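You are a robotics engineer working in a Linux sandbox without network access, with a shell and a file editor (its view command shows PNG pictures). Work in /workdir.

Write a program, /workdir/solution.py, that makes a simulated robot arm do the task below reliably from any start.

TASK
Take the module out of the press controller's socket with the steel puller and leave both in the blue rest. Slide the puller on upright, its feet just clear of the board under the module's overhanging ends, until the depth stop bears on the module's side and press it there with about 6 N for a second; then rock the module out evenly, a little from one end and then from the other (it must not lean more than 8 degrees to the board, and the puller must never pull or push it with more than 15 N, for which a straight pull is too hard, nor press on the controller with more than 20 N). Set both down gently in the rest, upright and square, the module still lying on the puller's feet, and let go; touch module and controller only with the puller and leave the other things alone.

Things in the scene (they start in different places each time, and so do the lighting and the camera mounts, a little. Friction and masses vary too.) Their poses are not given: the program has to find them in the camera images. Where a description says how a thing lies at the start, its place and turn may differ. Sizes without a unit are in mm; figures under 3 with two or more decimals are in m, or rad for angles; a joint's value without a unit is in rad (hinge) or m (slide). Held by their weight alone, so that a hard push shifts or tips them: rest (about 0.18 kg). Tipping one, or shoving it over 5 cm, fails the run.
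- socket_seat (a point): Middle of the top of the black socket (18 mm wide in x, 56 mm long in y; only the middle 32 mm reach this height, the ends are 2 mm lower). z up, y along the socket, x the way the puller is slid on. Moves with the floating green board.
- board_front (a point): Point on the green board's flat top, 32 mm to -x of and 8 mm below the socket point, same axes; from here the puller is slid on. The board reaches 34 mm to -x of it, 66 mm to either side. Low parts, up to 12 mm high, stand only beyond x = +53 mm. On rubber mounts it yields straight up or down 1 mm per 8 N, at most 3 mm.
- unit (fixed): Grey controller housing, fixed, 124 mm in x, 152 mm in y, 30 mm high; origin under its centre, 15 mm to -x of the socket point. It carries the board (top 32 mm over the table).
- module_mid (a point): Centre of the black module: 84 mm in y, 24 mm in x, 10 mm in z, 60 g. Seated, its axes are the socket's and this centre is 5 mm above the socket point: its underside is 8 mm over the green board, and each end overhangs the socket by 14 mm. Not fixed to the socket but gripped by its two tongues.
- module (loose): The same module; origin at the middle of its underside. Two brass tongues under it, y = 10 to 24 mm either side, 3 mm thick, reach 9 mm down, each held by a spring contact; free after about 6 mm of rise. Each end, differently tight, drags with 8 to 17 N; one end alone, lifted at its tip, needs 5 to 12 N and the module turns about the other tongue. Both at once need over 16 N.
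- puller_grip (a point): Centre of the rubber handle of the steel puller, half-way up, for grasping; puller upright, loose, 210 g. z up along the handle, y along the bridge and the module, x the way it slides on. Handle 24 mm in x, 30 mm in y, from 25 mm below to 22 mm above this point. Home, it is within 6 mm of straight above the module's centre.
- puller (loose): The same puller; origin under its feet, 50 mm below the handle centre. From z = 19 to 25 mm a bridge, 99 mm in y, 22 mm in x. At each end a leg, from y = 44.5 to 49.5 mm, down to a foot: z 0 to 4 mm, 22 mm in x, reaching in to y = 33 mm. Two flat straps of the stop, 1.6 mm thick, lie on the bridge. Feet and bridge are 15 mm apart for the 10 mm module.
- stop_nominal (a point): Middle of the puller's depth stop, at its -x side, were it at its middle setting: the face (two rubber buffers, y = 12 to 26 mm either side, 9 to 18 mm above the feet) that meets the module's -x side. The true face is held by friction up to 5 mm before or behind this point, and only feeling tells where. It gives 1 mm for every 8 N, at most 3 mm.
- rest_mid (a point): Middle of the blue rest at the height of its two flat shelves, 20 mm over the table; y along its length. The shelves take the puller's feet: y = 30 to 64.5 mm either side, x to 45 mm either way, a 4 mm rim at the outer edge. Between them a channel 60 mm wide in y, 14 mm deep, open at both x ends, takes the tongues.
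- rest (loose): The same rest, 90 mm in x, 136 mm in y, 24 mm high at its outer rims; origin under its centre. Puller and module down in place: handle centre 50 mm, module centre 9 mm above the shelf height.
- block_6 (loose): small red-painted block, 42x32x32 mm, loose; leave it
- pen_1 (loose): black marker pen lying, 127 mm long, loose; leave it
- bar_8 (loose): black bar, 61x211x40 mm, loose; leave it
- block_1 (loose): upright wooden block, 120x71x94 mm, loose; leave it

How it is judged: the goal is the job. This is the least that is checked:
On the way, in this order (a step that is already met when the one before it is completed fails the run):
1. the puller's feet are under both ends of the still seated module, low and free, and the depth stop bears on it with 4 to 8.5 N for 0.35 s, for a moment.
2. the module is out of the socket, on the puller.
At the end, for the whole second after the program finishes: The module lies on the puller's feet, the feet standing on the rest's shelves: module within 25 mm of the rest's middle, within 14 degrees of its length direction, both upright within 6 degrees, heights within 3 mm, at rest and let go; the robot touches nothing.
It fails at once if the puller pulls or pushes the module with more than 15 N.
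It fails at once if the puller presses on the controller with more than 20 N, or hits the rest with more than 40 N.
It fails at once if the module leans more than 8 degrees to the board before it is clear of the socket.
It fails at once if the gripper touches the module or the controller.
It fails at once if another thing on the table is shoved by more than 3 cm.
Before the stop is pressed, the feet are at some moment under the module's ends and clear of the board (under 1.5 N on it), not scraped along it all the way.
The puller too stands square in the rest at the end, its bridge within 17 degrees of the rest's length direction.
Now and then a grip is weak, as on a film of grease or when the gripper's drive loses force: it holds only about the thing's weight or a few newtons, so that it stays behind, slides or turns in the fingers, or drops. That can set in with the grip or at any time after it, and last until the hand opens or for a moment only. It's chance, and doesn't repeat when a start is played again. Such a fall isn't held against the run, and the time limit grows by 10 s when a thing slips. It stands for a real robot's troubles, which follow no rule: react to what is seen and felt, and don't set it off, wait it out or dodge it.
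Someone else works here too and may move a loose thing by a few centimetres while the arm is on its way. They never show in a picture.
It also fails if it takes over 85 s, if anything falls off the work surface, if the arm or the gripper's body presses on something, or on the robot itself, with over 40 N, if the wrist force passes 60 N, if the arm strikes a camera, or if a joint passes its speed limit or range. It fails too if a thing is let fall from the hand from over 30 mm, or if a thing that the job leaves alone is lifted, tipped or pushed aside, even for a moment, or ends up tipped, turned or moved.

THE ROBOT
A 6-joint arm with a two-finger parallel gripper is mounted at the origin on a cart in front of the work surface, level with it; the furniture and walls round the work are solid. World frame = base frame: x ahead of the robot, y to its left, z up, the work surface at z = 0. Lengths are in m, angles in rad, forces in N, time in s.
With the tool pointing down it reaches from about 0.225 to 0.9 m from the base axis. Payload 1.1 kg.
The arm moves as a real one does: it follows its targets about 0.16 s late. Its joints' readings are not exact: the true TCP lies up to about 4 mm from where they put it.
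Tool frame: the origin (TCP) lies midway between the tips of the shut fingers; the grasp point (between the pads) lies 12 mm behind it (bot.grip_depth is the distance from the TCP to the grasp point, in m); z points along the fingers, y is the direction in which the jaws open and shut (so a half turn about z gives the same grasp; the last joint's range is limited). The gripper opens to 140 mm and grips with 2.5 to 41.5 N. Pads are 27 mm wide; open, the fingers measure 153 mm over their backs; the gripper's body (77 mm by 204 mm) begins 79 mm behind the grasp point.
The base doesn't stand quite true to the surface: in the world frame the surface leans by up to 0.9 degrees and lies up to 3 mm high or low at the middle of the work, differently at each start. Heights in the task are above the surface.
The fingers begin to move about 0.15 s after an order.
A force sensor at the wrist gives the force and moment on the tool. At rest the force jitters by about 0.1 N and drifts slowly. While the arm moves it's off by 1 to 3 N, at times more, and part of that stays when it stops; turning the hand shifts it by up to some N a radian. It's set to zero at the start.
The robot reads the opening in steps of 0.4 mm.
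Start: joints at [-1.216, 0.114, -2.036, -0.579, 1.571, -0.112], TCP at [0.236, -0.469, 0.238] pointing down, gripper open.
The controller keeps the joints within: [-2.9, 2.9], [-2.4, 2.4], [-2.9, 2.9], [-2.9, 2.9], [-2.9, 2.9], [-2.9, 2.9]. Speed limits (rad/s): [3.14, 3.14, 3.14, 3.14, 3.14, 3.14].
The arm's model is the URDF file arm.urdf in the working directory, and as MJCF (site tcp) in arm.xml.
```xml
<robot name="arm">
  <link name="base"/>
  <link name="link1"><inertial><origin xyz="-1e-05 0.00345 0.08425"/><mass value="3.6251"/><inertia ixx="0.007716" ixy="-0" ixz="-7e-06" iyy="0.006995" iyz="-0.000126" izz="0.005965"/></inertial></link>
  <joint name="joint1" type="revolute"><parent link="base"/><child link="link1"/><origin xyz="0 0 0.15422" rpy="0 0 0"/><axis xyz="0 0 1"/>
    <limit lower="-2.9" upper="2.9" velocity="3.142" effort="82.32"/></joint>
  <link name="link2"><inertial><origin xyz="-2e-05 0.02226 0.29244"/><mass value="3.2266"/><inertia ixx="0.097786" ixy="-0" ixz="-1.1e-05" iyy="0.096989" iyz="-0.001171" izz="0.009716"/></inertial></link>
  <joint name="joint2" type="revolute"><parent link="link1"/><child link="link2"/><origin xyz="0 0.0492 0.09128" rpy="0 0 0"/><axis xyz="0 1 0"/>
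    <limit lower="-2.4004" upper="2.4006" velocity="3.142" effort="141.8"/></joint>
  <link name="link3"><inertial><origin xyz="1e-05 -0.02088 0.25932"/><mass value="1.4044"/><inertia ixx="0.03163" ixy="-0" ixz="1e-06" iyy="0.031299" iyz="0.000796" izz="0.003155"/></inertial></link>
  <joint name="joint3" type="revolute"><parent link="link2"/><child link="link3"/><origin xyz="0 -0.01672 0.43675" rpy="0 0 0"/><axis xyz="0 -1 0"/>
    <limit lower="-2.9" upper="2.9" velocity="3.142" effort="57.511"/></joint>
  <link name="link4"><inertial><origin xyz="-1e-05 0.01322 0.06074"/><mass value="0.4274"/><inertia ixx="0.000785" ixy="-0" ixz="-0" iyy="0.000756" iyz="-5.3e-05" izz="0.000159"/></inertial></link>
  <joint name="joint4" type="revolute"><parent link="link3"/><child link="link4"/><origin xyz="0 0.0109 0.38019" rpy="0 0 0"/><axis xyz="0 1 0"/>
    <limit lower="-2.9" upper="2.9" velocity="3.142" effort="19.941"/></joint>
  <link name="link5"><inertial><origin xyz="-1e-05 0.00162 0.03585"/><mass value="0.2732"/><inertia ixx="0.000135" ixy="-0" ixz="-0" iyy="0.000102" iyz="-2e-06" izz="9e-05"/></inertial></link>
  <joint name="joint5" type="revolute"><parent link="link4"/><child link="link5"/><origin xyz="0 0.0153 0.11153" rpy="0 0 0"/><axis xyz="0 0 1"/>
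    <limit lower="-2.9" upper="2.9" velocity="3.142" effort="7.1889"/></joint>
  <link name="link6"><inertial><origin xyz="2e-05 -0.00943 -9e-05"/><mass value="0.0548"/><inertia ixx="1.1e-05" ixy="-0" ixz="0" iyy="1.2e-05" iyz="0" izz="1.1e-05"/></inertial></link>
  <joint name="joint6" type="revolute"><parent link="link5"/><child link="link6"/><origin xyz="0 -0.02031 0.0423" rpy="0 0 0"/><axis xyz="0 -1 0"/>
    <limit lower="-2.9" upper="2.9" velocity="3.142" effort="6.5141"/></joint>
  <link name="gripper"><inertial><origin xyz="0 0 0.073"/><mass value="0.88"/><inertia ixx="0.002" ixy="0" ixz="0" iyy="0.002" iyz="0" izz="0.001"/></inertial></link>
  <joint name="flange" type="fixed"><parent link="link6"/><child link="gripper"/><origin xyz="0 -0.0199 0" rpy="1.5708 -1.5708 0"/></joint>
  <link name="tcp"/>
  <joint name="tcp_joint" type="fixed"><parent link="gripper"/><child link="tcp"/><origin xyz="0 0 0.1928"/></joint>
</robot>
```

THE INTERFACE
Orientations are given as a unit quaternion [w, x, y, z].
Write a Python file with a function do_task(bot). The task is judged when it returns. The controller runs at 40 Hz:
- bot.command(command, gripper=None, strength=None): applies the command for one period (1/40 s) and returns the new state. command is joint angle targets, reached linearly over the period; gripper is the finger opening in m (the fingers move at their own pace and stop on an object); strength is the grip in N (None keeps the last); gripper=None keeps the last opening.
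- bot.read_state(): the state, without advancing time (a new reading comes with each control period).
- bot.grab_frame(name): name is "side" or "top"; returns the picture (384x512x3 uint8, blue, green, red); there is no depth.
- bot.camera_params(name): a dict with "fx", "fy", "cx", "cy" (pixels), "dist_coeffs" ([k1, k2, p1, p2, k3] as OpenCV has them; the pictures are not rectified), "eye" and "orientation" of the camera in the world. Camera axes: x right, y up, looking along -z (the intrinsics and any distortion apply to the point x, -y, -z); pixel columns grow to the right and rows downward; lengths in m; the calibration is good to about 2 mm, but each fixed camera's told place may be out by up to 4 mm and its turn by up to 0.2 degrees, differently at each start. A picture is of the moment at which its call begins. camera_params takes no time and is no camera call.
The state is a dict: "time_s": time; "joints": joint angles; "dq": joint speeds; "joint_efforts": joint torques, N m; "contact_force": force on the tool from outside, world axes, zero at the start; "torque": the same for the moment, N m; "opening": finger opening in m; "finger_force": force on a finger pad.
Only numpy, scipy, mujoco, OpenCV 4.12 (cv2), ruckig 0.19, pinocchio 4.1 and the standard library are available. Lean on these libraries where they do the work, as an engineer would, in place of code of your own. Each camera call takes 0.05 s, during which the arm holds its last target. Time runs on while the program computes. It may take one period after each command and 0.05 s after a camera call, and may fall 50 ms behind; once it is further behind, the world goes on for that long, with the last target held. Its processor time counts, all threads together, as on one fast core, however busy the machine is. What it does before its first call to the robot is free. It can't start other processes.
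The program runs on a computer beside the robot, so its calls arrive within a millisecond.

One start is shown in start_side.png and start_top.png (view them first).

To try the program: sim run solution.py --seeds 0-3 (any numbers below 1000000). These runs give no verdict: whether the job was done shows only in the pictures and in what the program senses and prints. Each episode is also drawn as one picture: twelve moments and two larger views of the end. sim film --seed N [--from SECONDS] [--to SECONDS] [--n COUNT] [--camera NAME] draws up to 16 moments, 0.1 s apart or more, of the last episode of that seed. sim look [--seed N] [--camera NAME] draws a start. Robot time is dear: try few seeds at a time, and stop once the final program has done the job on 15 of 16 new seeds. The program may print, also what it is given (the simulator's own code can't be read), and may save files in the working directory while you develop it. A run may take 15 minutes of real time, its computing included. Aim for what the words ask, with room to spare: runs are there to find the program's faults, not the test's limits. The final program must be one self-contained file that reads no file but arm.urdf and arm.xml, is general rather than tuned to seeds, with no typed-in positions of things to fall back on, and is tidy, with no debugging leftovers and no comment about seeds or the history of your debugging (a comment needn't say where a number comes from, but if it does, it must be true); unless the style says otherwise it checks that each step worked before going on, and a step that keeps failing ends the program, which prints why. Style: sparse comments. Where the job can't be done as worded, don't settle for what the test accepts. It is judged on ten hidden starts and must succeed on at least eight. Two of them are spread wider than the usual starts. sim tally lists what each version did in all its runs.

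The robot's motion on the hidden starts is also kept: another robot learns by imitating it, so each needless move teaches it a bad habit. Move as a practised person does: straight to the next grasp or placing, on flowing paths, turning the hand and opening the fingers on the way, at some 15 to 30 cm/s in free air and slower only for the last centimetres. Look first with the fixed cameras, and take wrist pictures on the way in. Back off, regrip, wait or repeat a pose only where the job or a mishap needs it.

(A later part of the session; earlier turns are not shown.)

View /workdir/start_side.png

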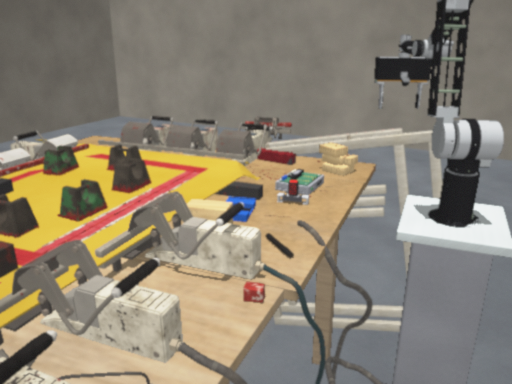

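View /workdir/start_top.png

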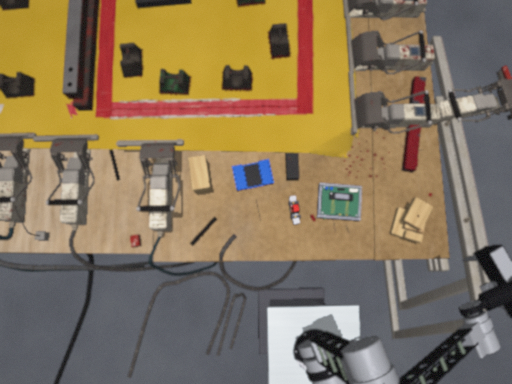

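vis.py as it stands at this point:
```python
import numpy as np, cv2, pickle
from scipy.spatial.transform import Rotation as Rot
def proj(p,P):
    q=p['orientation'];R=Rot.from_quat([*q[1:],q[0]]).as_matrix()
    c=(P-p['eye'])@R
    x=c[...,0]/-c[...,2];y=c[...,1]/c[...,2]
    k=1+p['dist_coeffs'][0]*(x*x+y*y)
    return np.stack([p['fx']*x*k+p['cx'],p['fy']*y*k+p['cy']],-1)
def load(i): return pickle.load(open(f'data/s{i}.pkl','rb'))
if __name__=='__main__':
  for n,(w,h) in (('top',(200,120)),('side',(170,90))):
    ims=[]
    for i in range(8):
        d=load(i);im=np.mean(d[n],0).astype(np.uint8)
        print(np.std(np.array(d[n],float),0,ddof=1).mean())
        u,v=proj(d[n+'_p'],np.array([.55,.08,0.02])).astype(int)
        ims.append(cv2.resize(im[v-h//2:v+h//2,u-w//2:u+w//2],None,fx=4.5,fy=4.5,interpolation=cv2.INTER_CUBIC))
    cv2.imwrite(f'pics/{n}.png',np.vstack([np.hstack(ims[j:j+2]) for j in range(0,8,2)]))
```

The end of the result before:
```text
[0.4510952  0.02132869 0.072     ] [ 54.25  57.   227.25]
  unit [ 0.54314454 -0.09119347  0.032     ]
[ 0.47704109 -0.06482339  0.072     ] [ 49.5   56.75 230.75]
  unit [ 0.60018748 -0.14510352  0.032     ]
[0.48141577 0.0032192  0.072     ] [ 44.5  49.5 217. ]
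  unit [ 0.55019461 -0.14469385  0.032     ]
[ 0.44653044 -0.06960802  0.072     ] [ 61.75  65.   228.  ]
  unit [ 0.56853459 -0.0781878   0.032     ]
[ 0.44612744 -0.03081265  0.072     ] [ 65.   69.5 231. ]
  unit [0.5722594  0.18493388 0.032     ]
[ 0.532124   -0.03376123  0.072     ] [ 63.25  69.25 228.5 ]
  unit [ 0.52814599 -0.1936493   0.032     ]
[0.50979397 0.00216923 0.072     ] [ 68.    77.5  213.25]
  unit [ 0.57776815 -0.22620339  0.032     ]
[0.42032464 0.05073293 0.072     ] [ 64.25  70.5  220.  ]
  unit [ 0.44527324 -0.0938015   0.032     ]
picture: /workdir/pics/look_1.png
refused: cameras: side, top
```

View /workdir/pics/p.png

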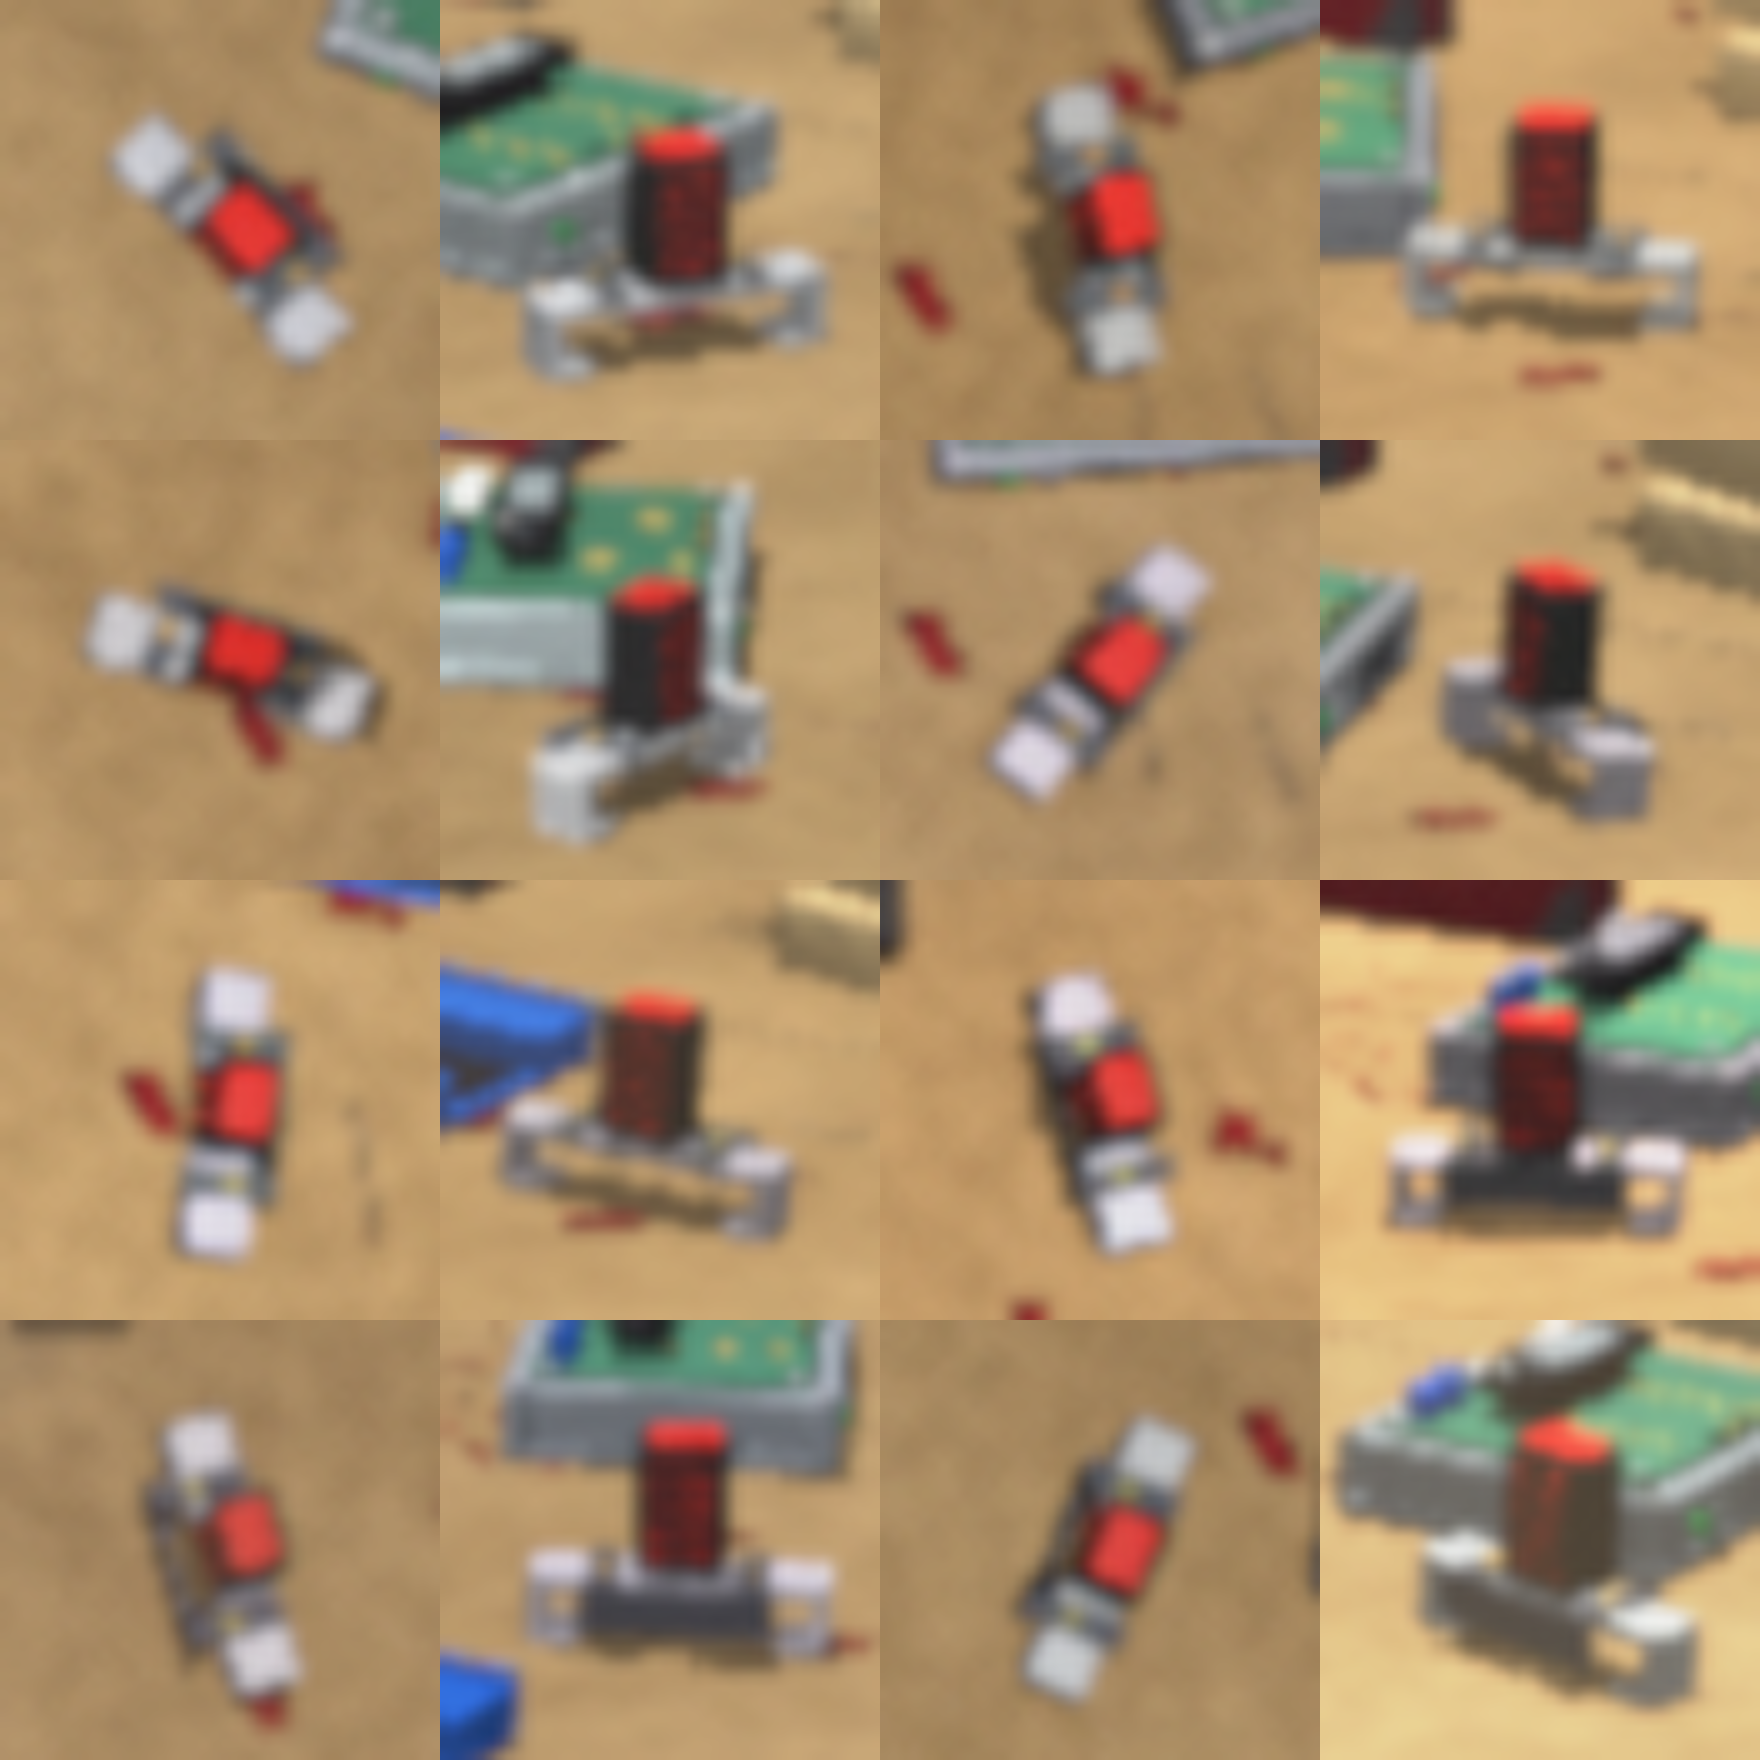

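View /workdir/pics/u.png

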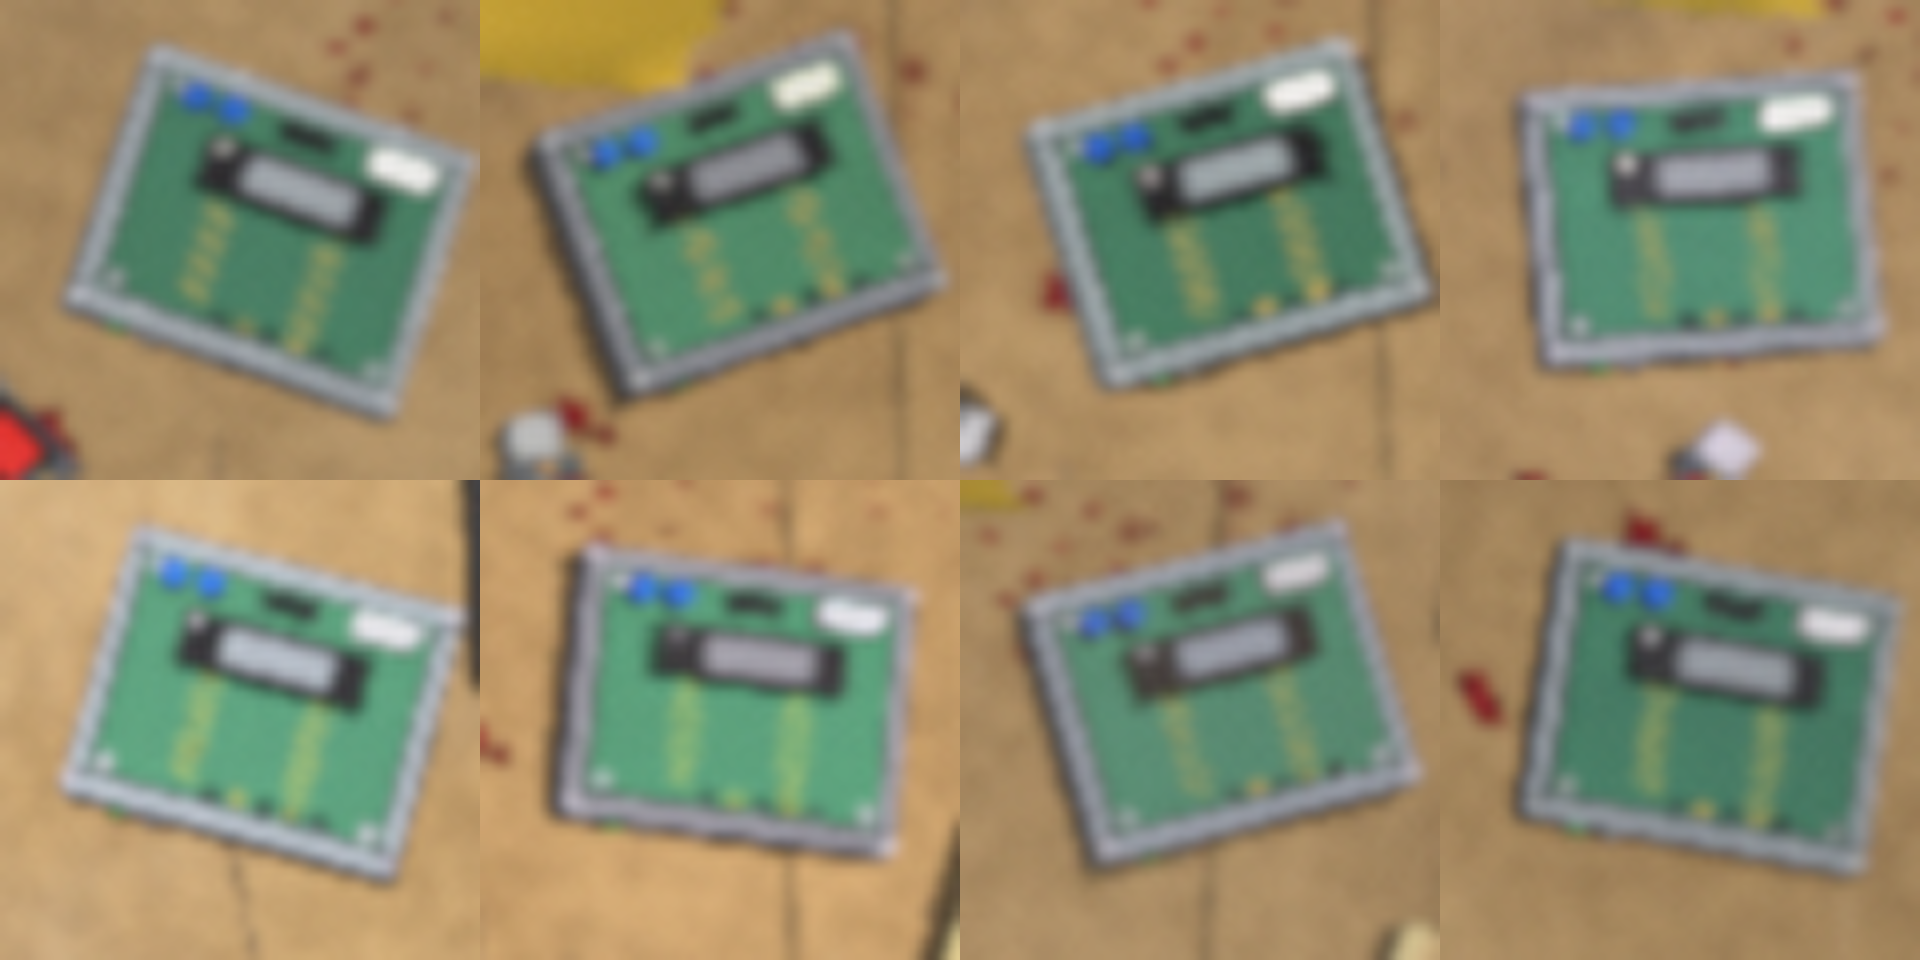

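```bash
cd /workdir; cat > vision.py <<'E'
import cv2
import mujoco
import numpy as np
from scipy.interpolate import BSpline
from scipy.spatial.transform import Rotation

cv2.setNumThreads(1)

MM = 1e-3
DEG = np.pi / 180
DT = 1 / 40
UP = np.array([0.0, 0.0, 1.0])


class Failure(Exception):
    """The job cannot go on."""


def rot(axis, angle):
    return cv2.Rodrigues(np.eye(3)["xyz".index(axis)] * float(angle))[0]


def wrap(angle):
    return (angle + np.pi) % (2 * np.pi) - np.pi


class Pose:
    def __init__(self, p, R=np.eye(3)):
        self.p, self.R = np.array(p, float), np.array(R, float)

    @staticmethod
    def flat(x, y, yaw, z=0.0):
        return Pose([x, y, z], rot("z", yaw))

    def __mul__(self, other):
        return Pose(self.p + self.R @ other.p, self.R @ other.R)

    def inv(self):
        return Pose(-self.R.T @ self.p, self.R.T)

    def shifted(self, x=0.0, y=0.0, z=0.0):
        return self * Pose([x, y, z])

    @property
    def yaw(self):
        return np.arctan2(-self.R[0, 1], self.R[1, 1])


# ---------------------------------------------------------------- vision

PAINT = {  # blue, green, red of a lit top face
    "steel": (205, 200, 200), "strap": (115, 110, 110), "stop": (90, 85, 85),
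    "rubber": (45, 45, 85), "red": (55, 60, 225), "housing": (170, 165, 160),
    "green": (110, 145, 80), "black": (50, 48, 48), "label": (175, 165, 160),
    "white": (235, 235, 235), "blue": (220, 115, 55), "trace": (95, 155, 125),
}
CORNERS = np.array([[i >> 2, i >> 1 & 1, i & 1] for i in range(8)])
FACES = np.array([[0, 1, 3, 2], [4, 5, 7, 6], [0, 1, 5, 4], [2, 3, 7, 6], [0, 2, 6, 4], [1, 3, 7, 5]])


class Model:
    """Boxes given as (drawing layer, paint, x range, y range, z range) in mm."""

    def __init__(self, single, mirrored=()):
        boxes = [*single, *mirrored, *[(n, c, x, (-y[1], -y[0]), z) for n, c, x, y, z in mirrored]]
        paints = sorted({b[1] for b in boxes})
        self.layer = np.array([b[0] for b in boxes])
        self.paint = np.array([paints.index(b[1]) for b in boxes])
        self.span = np.array([b[2:] for b in boxes]) * MM
        self.corners = self.span[:, np.arange(3), CORNERS]
        self.colours = np.array([np.multiply(PAINT[c], 1.0 if face == 5 else 0.7)
                                 for c in paints for face in range(6)], np.float32)


def puller_model(stop=0.0):
    back = -19 + stop
    return Model(
        [(2, "steel", (-11, 11), (-49.5, 49.5), (19, 25)),
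         (1, "stop", (back, back + 3), (-30, 30), (8, 19)),
         (2, "stop", (back, back + 3), (-30, 30), (19, 26)),
         (4, "rubber", (-12, 12), (-15, 15), (25, 71)),
         (5, "red", (-11, 11), (-14, 14), (71, 72.5))],
        [(0, "steel", (-11, 11), (33, 49.5), (0, 4)),
         (1, "steel", (-11, 11), (44.5, 49.5), (4, 19)),
         (3, "strap", (back, back + 32), (21, 29), (25, 26.6))])


CONTROLLER = Model(  # origin on the table under the socket point
    [(0, "housing", (-77, 47), (-76, 76), (0, 30)),
     (1, "green", (-66, 36), (-66, 66), (30, 32)),
     (2, "black", (-9, 9), (-28, 28), (32, 40)),
     (2, "white", (22, 33), (-55, -25), (32, 41)),
     (2, "black", (23, 32), (-8, 16), (32, 35)),
     (2, "blue", (23, 32), (31, 40), (32, 44)),
     (2, "blue", (23, 32), (47, 56), (32, 44)),
     (3, "black", (-12, 12), (-42, 42), (40, 50)),
     (4, "label", (-8, 8), (-28, 22), (50, 50.2)),
     (4, "label", (3, 8), (32, 37), (50, 50.2))],
    [(1.5, "trace", (-58, -12), (19, 31), (32, 32.1))])
REST = Model(
    [(0, "blue", (-45, 45), (-68, 68), (0, 5.8)),
     (1, "black", (-43, 43), (-30, 30), (5.8, 6))],
    [(2, "blue", (-45, 45), (30, 68), (6, 20)),
     (3, "blue", (-45, 45), (64.5, 68), (20, 24))])


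class View:
    """One picture with its camera."""

    def __init__(self, image, params):
        self.image = image.astype(np.float32)
        self.eye = np.array(params["eye"])
        self.R = Rotation.from_quat(np.roll(params["orientation"], -1)).as_matrix() * [1, -1, -1]
        self.K = np.array([[params["fx"], 0, params["cx"]], [0, params["fy"], params["cy"]], [0, 0, 1]])
        self.dist = np.array(params["dist_coeffs"], float)

    def project(self, points):
        local = (points.reshape(-1, 3) - self.eye) @ self.R
        pixels = cv2.projectPoints(local, np.zeros(3), np.zeros(3), self.K, self.dist)[0]
        return pixels.reshape(*points.shape[:-1], 2)

    def on_plane(self, pixels, z):
        xy = cv2.undistortPoints(np.array(pixels, float).reshape(-1, 1, 2), self.K, self.dist)[:, 0]
        rays = np.c_[xy, np.ones(len(xy))] @ self.R.T
        return self.eye + rays * ((z - self.eye[2]) / rays[:, 2:])

    def blobs(self, mask, z, least):
        """The mask's patches within the arm's reach, as points (x, y) at height z."""
        _, labels, stats, centres = cv2.connectedComponentsWithStats(mask.astype(np.uint8))
        for i in np.flatnonzero(stats[1:, cv2.CC_STAT_AREA] >= least) + 1:
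            x, y, _ = self.on_plane(centres[i], z)[0]
            if x > 0.2 and np.hypot(x, y) < 0.85:
                yield self.on_plane(np.argwhere(labels == i)[:, ::-1], z)[:, :2]


class Window:
    """The part of a view round a thing, for comparing with drawings of its model."""

    FINE, BLUR, OUTLIER = 5, 0.8, 25.0

    def __init__(self, view, model, pose, hidden=()):
        self.view = view
        pixels = view.project(model.corners @ pose.R.T + pose.p).reshape(-1, 2)
        limit = np.array(view.image.shape[1::-1])
        self.low = np.clip(pixels.min(0).astype(int) - 6, 0, limit - 8)
        high = np.clip(pixels.max(0).astype(int) + 8, self.low + 8, limit)
        self.image = view.image[self.low[1]:high[1], self.low[0]:high[0]]
        self.shape = self.image.shape[:2]
        self.seen = np.ones(self.shape, np.float32)
        for hull in hidden:
            cv2.fillConvexPoly(self.seen, cv2.convexHull(np.int32(np.round(view.project(hull) - self.low))), 0)

    def labels(self, model, pose):
        pixels = self.view.project(model.corners @ pose.R.T + pose.p)
        pixels = np.int32(np.round(((pixels - self.low + 0.5) * self.FINE - 0.5) * 16))
        eye = pose.R.T @ (self.view.eye - pose.p)
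        facing = ((eye[:, None] - model.span) * [-1, 1] > 0).reshape(-1, 6)
        distance = np.linalg.norm(model.span.mean(2) - eye, axis=1)
        labels = np.zeros(np.multiply(self.shape, self.FINE), np.uint8)
        for box in np.lexsort((-distance, model.layer)):
            for face in np.flatnonzero(facing[box]):
                cv2.fillConvexPoly(labels, pixels[box, FACES[face]], int(1 + 6 * model.paint[box] + face), shift=4)
        return labels

    def soften(self, fine):
        coarse = cv2.resize(fine, self.shape[::-1], interpolation=cv2.INTER_AREA)
        return cv2.GaussianBlur(coarse.astype(np.float32), (5, 5), self.BLUR)

    def adapt(self, model, pose):
        """Take the faces' colours and the background from the picture."""
        labels = self.labels(model, pose)
        used = np.flatnonzero(np.bincount(labels.ravel(), minlength=2)[1:])
        cover = np.zeros((*self.shape, len(used)), np.float32)
        for i, label in enumerate(used):
            cover[..., i] = self.soften((labels == label + 1).astype(np.float32))
        free = 1 - cover.sum(2, keepdims=True)
        outside = np.dstack([self.image, np.ones(self.shape, np.float32)]) * (free > 0.97)
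        spread = cv2.GaussianBlur(outside, (0, 0), 1.5) + 1e-3 * cv2.blur(outside, (21, 21))
        self.background = spread[..., :3] / (spread[..., 3:] + 1e-9)
        A = (cover * self.seen[..., None]).reshape(self.seen.size, -1)
        b = (self.image - free * self.background).reshape(-1, 3)
        colours = np.linalg.solve(A.T @ A + 2 * np.eye(len(used)), A.T @ b + 2 * model.colours[used])
        self.strangeness = 2 * np.sum((colours - model.colours[used]) ** 2) / self.OUTLIER ** 2
        self.table = np.zeros((256, 4), np.uint8)
        self.table[1:len(model.colours) + 1] = np.c_[model.colours, np.full(len(model.colours), 255)]
        self.table[used + 1, :3] = np.clip(colours, 0, 255)

    def error(self, model, pose):
        drawn = self.soften(self.table.take(self.labels(model, pose), axis=0))
        picture = drawn[..., :3] + (1 - drawn[..., 3:] / 255) * self.background
        return ((picture - self.image) * self.seen[..., None]).reshape(-1, 3) / self.OUTLIER

    def fit(self, build, start, steps, rounds=8):
        """Robust Gauss-Newton on the parameters of build(parameters) -> (model, pose)."""
        x, steps = np.array(start, float), np.array(steps, float)
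        for _ in range(rounds):
            self.adapt(*build(x))
            error = self.error(*build(x))
            weight = 1 / np.sqrt(1 + np.sum(error ** 2, 1, keepdims=True))
            J = np.array([((self.error(*build(x + d)) - self.error(*build(x - d))) * weight / 2).ravel()
                          for d in np.diag(steps)])
            move = -1.5 * np.linalg.solve(J @ J.T + 0.1 * np.eye(len(x)), J @ (error * weight).ravel())
            x += np.clip(move, -3, 3) * steps
            if np.abs(move).max() < 0.08:
                break
        self.adapt(*build(x))
        return x, np.log1p(np.sum(self.error(*build(x)) ** 2, 1)).sum()


FLAT_STEPS = (MM, MM, 1.2 * DEG)


def outline(points):
    """Centre, short and long side, and direction of the short side of a patch."""
    centre, (a, b), angle = cv2.minAreaRect(np.float32(points / MM))
    return np.array(centre) * MM, min(a, b) * MM, max(a, b) * MM, angle * DEG + (a > b) * np.pi / 2


def fit_flat(view, model, start, z=0.0, hidden=()):
    window = Window(view, model, Pose.flat(*start, z), hidden)
    x, _ = window.fit(lambda x: (model, Pose.flat(*x, z)), start, FLAT_STEPS)
    return Pose.flat(*x, z)


def find_controller(top):
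    b, g, r = cv2.split(top.image)
    for points in top.blobs((g > 1.2 * r) & (g > 1.1 * b) & (g > 60), 32 * MM, 300):
        centre, short, long, yaw = outline(points)
        if abs(short - 102 * MM) < 15 * MM and abs(long - 132 * MM) < 15 * MM:
            # The module and the parts cover the +x half of the board.
            if (points.mean(0) - centre) @ rot("z", yaw)[:2, 0] > 0:
                yaw += np.pi
            return fit_flat(top, CONTROLLER, [*(centre + 15 * MM * rot("z", yaw)[:2, 0]), yaw])
    return None


def find_rest(top, z=0.0):
    b, g, r = cv2.split(top.image)
    blue = cv2.morphologyEx(np.uint8((b > 1.35 * g) & (b > 1.7 * r) & (b > 70)), cv2.MORPH_OPEN, np.ones((3, 3)))
    patches = list(top.blobs(blue, z + 20 * MM, 70))
    if patches:
        centre, short, long, yaw = outline(np.vstack(patches))
        if abs(short - 90 * MM) < 12 * MM and abs(long - 136 * MM) < 12 * MM:
            return fit_flat(top, REST, [*centre, yaw], z)
    return None


def sample(view, points):
    pixels = np.float32(view.project(points))
    return cv2.remap(view.image, pixels[..., 0], pixels[..., 1], cv2.INTER_LINEAR)


def find_puller(top, side, z=0.0, dbg=None):
    b, g, r = cv2.split(top.image)
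    yaws = np.arange(0, 180, 3) * DEG
    ends = np.array([[x, s * y, 25] for x in (-6, 0, 6) for y in (34, 39, 44) for s in (-1, 1)]) * MM
    ends = np.array([ends @ rot("z", yaw).T for yaw in yaws])
    best, start = 0, None
    for points in top.blobs((r > 2.2 * g) & (r > 2.2 * b) & (r > 165), z + 72 * MM, 20):
        if len(points) < 110:
            shine = sample(top, ends + [*points.mean(0), z]).min(2).mean(1)
            if shine.max() - np.median(shine) > max(best, 30):
                best, start = shine.max() - np.median(shine), [*points.mean(0), yaws[shine.argmax()]]
    if start is None:
        return None
    above = Window(top, puller_model(), Pose.flat(*start, z))
    beside = Window(side, puller_model(), Pose.flat(*start, z))
    fits = []
    for turn in (0, np.pi):
        x, cost = above.fit(lambda x: (puller_model(np.clip(x[3], -5, 5)), Pose.flat(*x[:3], z)),
                            [*start[:2], start[2] + turn, 0], (*FLAT_STEPS, 1.5), 5)
        stop = np.clip(x[3], -5, 5)
        model, pose = puller_model(stop), Pose.flat(*x[:3], z)
        shift, side_cost = beside.fit(lambda s: (model, Pose(pose.p + side.R[:, :2] @ s, pose.R)), [0, 0], (1.5 * MM, 1.5 * MM))
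        fits.append((cost + side_cost, pose, stop, side.R[:, :2] @ shift))
        if dbg is not None: dbg.append((cost,above.strangeness,side_cost,beside.strangeness,x,shift,show(above,model,pose),show(beside,model,Pose(pose.p + side.R[:, :2] @ shift, pose.R))))
    return min(fits, key=lambda f: f[0])[1:]

def show(w,m,p,S=220):
    w.adapt(m,p);e=w.error(m,p).reshape(*w.shape,3)*w.OUTLIER
    f=S/max(w.shape);o=[]
    for im in (w.image,w.image+e):
        a=np.zeros((S+2,S+2,3),np.uint8);b=cv2.resize(np.clip(im,0,255).astype(np.uint8),None,fx=f,fy=f,interpolation=cv2.INTER_CUBIC);a[:b.shape[0],:b.shape[1]]=b;o.append(a)
    return np.hstack(o)
E
cat > t1.py <<'E'
from vision import *
import pickle,time
np.set_printoptions(precision=4,suppress=True)
rows=[];r2=[];mu=[];mp=[]
for i in range(8):
    d=pickle.load(open(f'data/s{i}.pkl','rb'));top=View(d['top'][0],d['top_p']);side=View(d['side'][0],d['side_p'])
    t=time.time();u=find_controller(top);t1=time.time();r=find_rest(top);t2=time.time();dbg=[];p=find_puller(top,side,dbg=dbg);t3=time.time()
    print(i,u.p,round(u.yaw/DEG,1),r.p,round(r.yaw/DEG),round(p[0].yaw/DEG),np.diff([t,t1,t2,t3]))
    dbg.sort(key=lambda x:x[0]+x[2])
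    for x in dbg:print('   ',np.round(x[:4]),x[4],x[5])
    rows.append(np.hstack([dbg[0][6],dbg[0][7],show(Window(top,CONTROLLER,u),CONTROLLER,u),show(Window(top,REST,r),REST,r)]))
cv2.imwrite('pics/f.png',np.vstack(rows))
E
python3 t1.py
```

View /workdir/pics/f.png

```text
0 [ 0.5645 -0.1103  0.    ] -19.7 [0.4857 0.2391 0.    ] 166 132 [0.0325 0.015  0.1063]
    [187.  44. 520.  22.] [ 0.4505  0.02    2.3102 -3.7898] [0.0015 0.0063]
    [229. 101. 619.  52.] [0.4505 0.0198 5.4576 9.2447] [0.0018 0.0074]
1 [ 0.6296 -0.1499  0.    ] 17.7 [0.5743 0.201  0.    ] 176 99 [0.0596 0.0177 0.0871]
    [248.  46. 471.  99.] [ 0.4775 -0.0658  1.7259  2.5877] [-0.     -0.0026]
    [255.  55. 508. 102.] [ 0.4774 -0.0657  4.8644  0.7489] [-0.0002 -0.0027]
2 [ 0.5799 -0.1547  0.    ] 13.6 [0.504  0.2368 0.    ] 4 159 [0.0278 0.0165 0.1165]
    [241.  30. 660.  46.] [ 0.483   0.0021  2.7797 -1.5869] [-0.0017  0.0091]
    [298.  53. 643.  80.] [0.4838 0.0017 5.9227 8.0244] [-0.0017  0.0103]
3 [ 0.5963 -0.0867  0.    ] 3.0 [0.5621 0.1608 0.    ] 166 51 [0.0242 0.014  0.1   ]
    [208.  25. 456.  45.] [ 0.4462 -0.0701  0.8847  0.9704] [-0.0016  0.0015]
    [222.  24. 461.  58.] [ 0.4459 -0.0704  4.0276  4.1796] [-0.0022  0.0019]
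4 [0.5976 0.1716 0.    ] -17.1 [ 0.5671 -0.1125  0.    ] 167 82 [0.0175 0.0174 0.1099]
    [197.  35. 455.  48.] [ 0.4476 -0.0329  1.4394  1.1618] [-0.0078 -0.0004]
    [224.  72. 496.  81.] [ 0.4475 -0.0333  4.5776  7.4366] [-0.0075 -0.0004]
5 [ 0.5545 -0.2043  0.    ] -8.8 [0.5408 0.2605 0.    ] 162 -77 [0.0179 0.0145 0.0988]
    [218.  68. 790.  39.] [ 0.5345 -0.0338  4.9362  1.5843] [-0.0022  0.0038]
    [282.  54. 826.  74.] [ 0.5345 -0.034   1.7913  4.2681] [-0.0022  0.0033]
6 [ 0.6084 -0.2318  0.    ] 15.6 [0.5794 0.1663 0.    ] 171 107 [0.0306 0.0136 0.0792]
    [173.  24. 476.  18.] [0.5101 0.0001 1.86   8.3639] [ 0.0019 -0.0017]
    [177.  30. 497.  33.] [ 0.51    0.0004  5.0035 -2.6782] [ 0.0016 -0.0003]
7 [ 0.4683 -0.1111  0.    ] -11.2 [0.5857 0.2534 0.    ] 13 -115 [0.0175 0.0143 0.0763]
    [152.  48. 634. 109.] [0.4195 0.0507 4.2695 0.2774] [-0.0001  0.0017]
    [178.  23. 756.  96.] [0.4195 0.0507 1.126  6.8675] [0.0001 0.0011]
```

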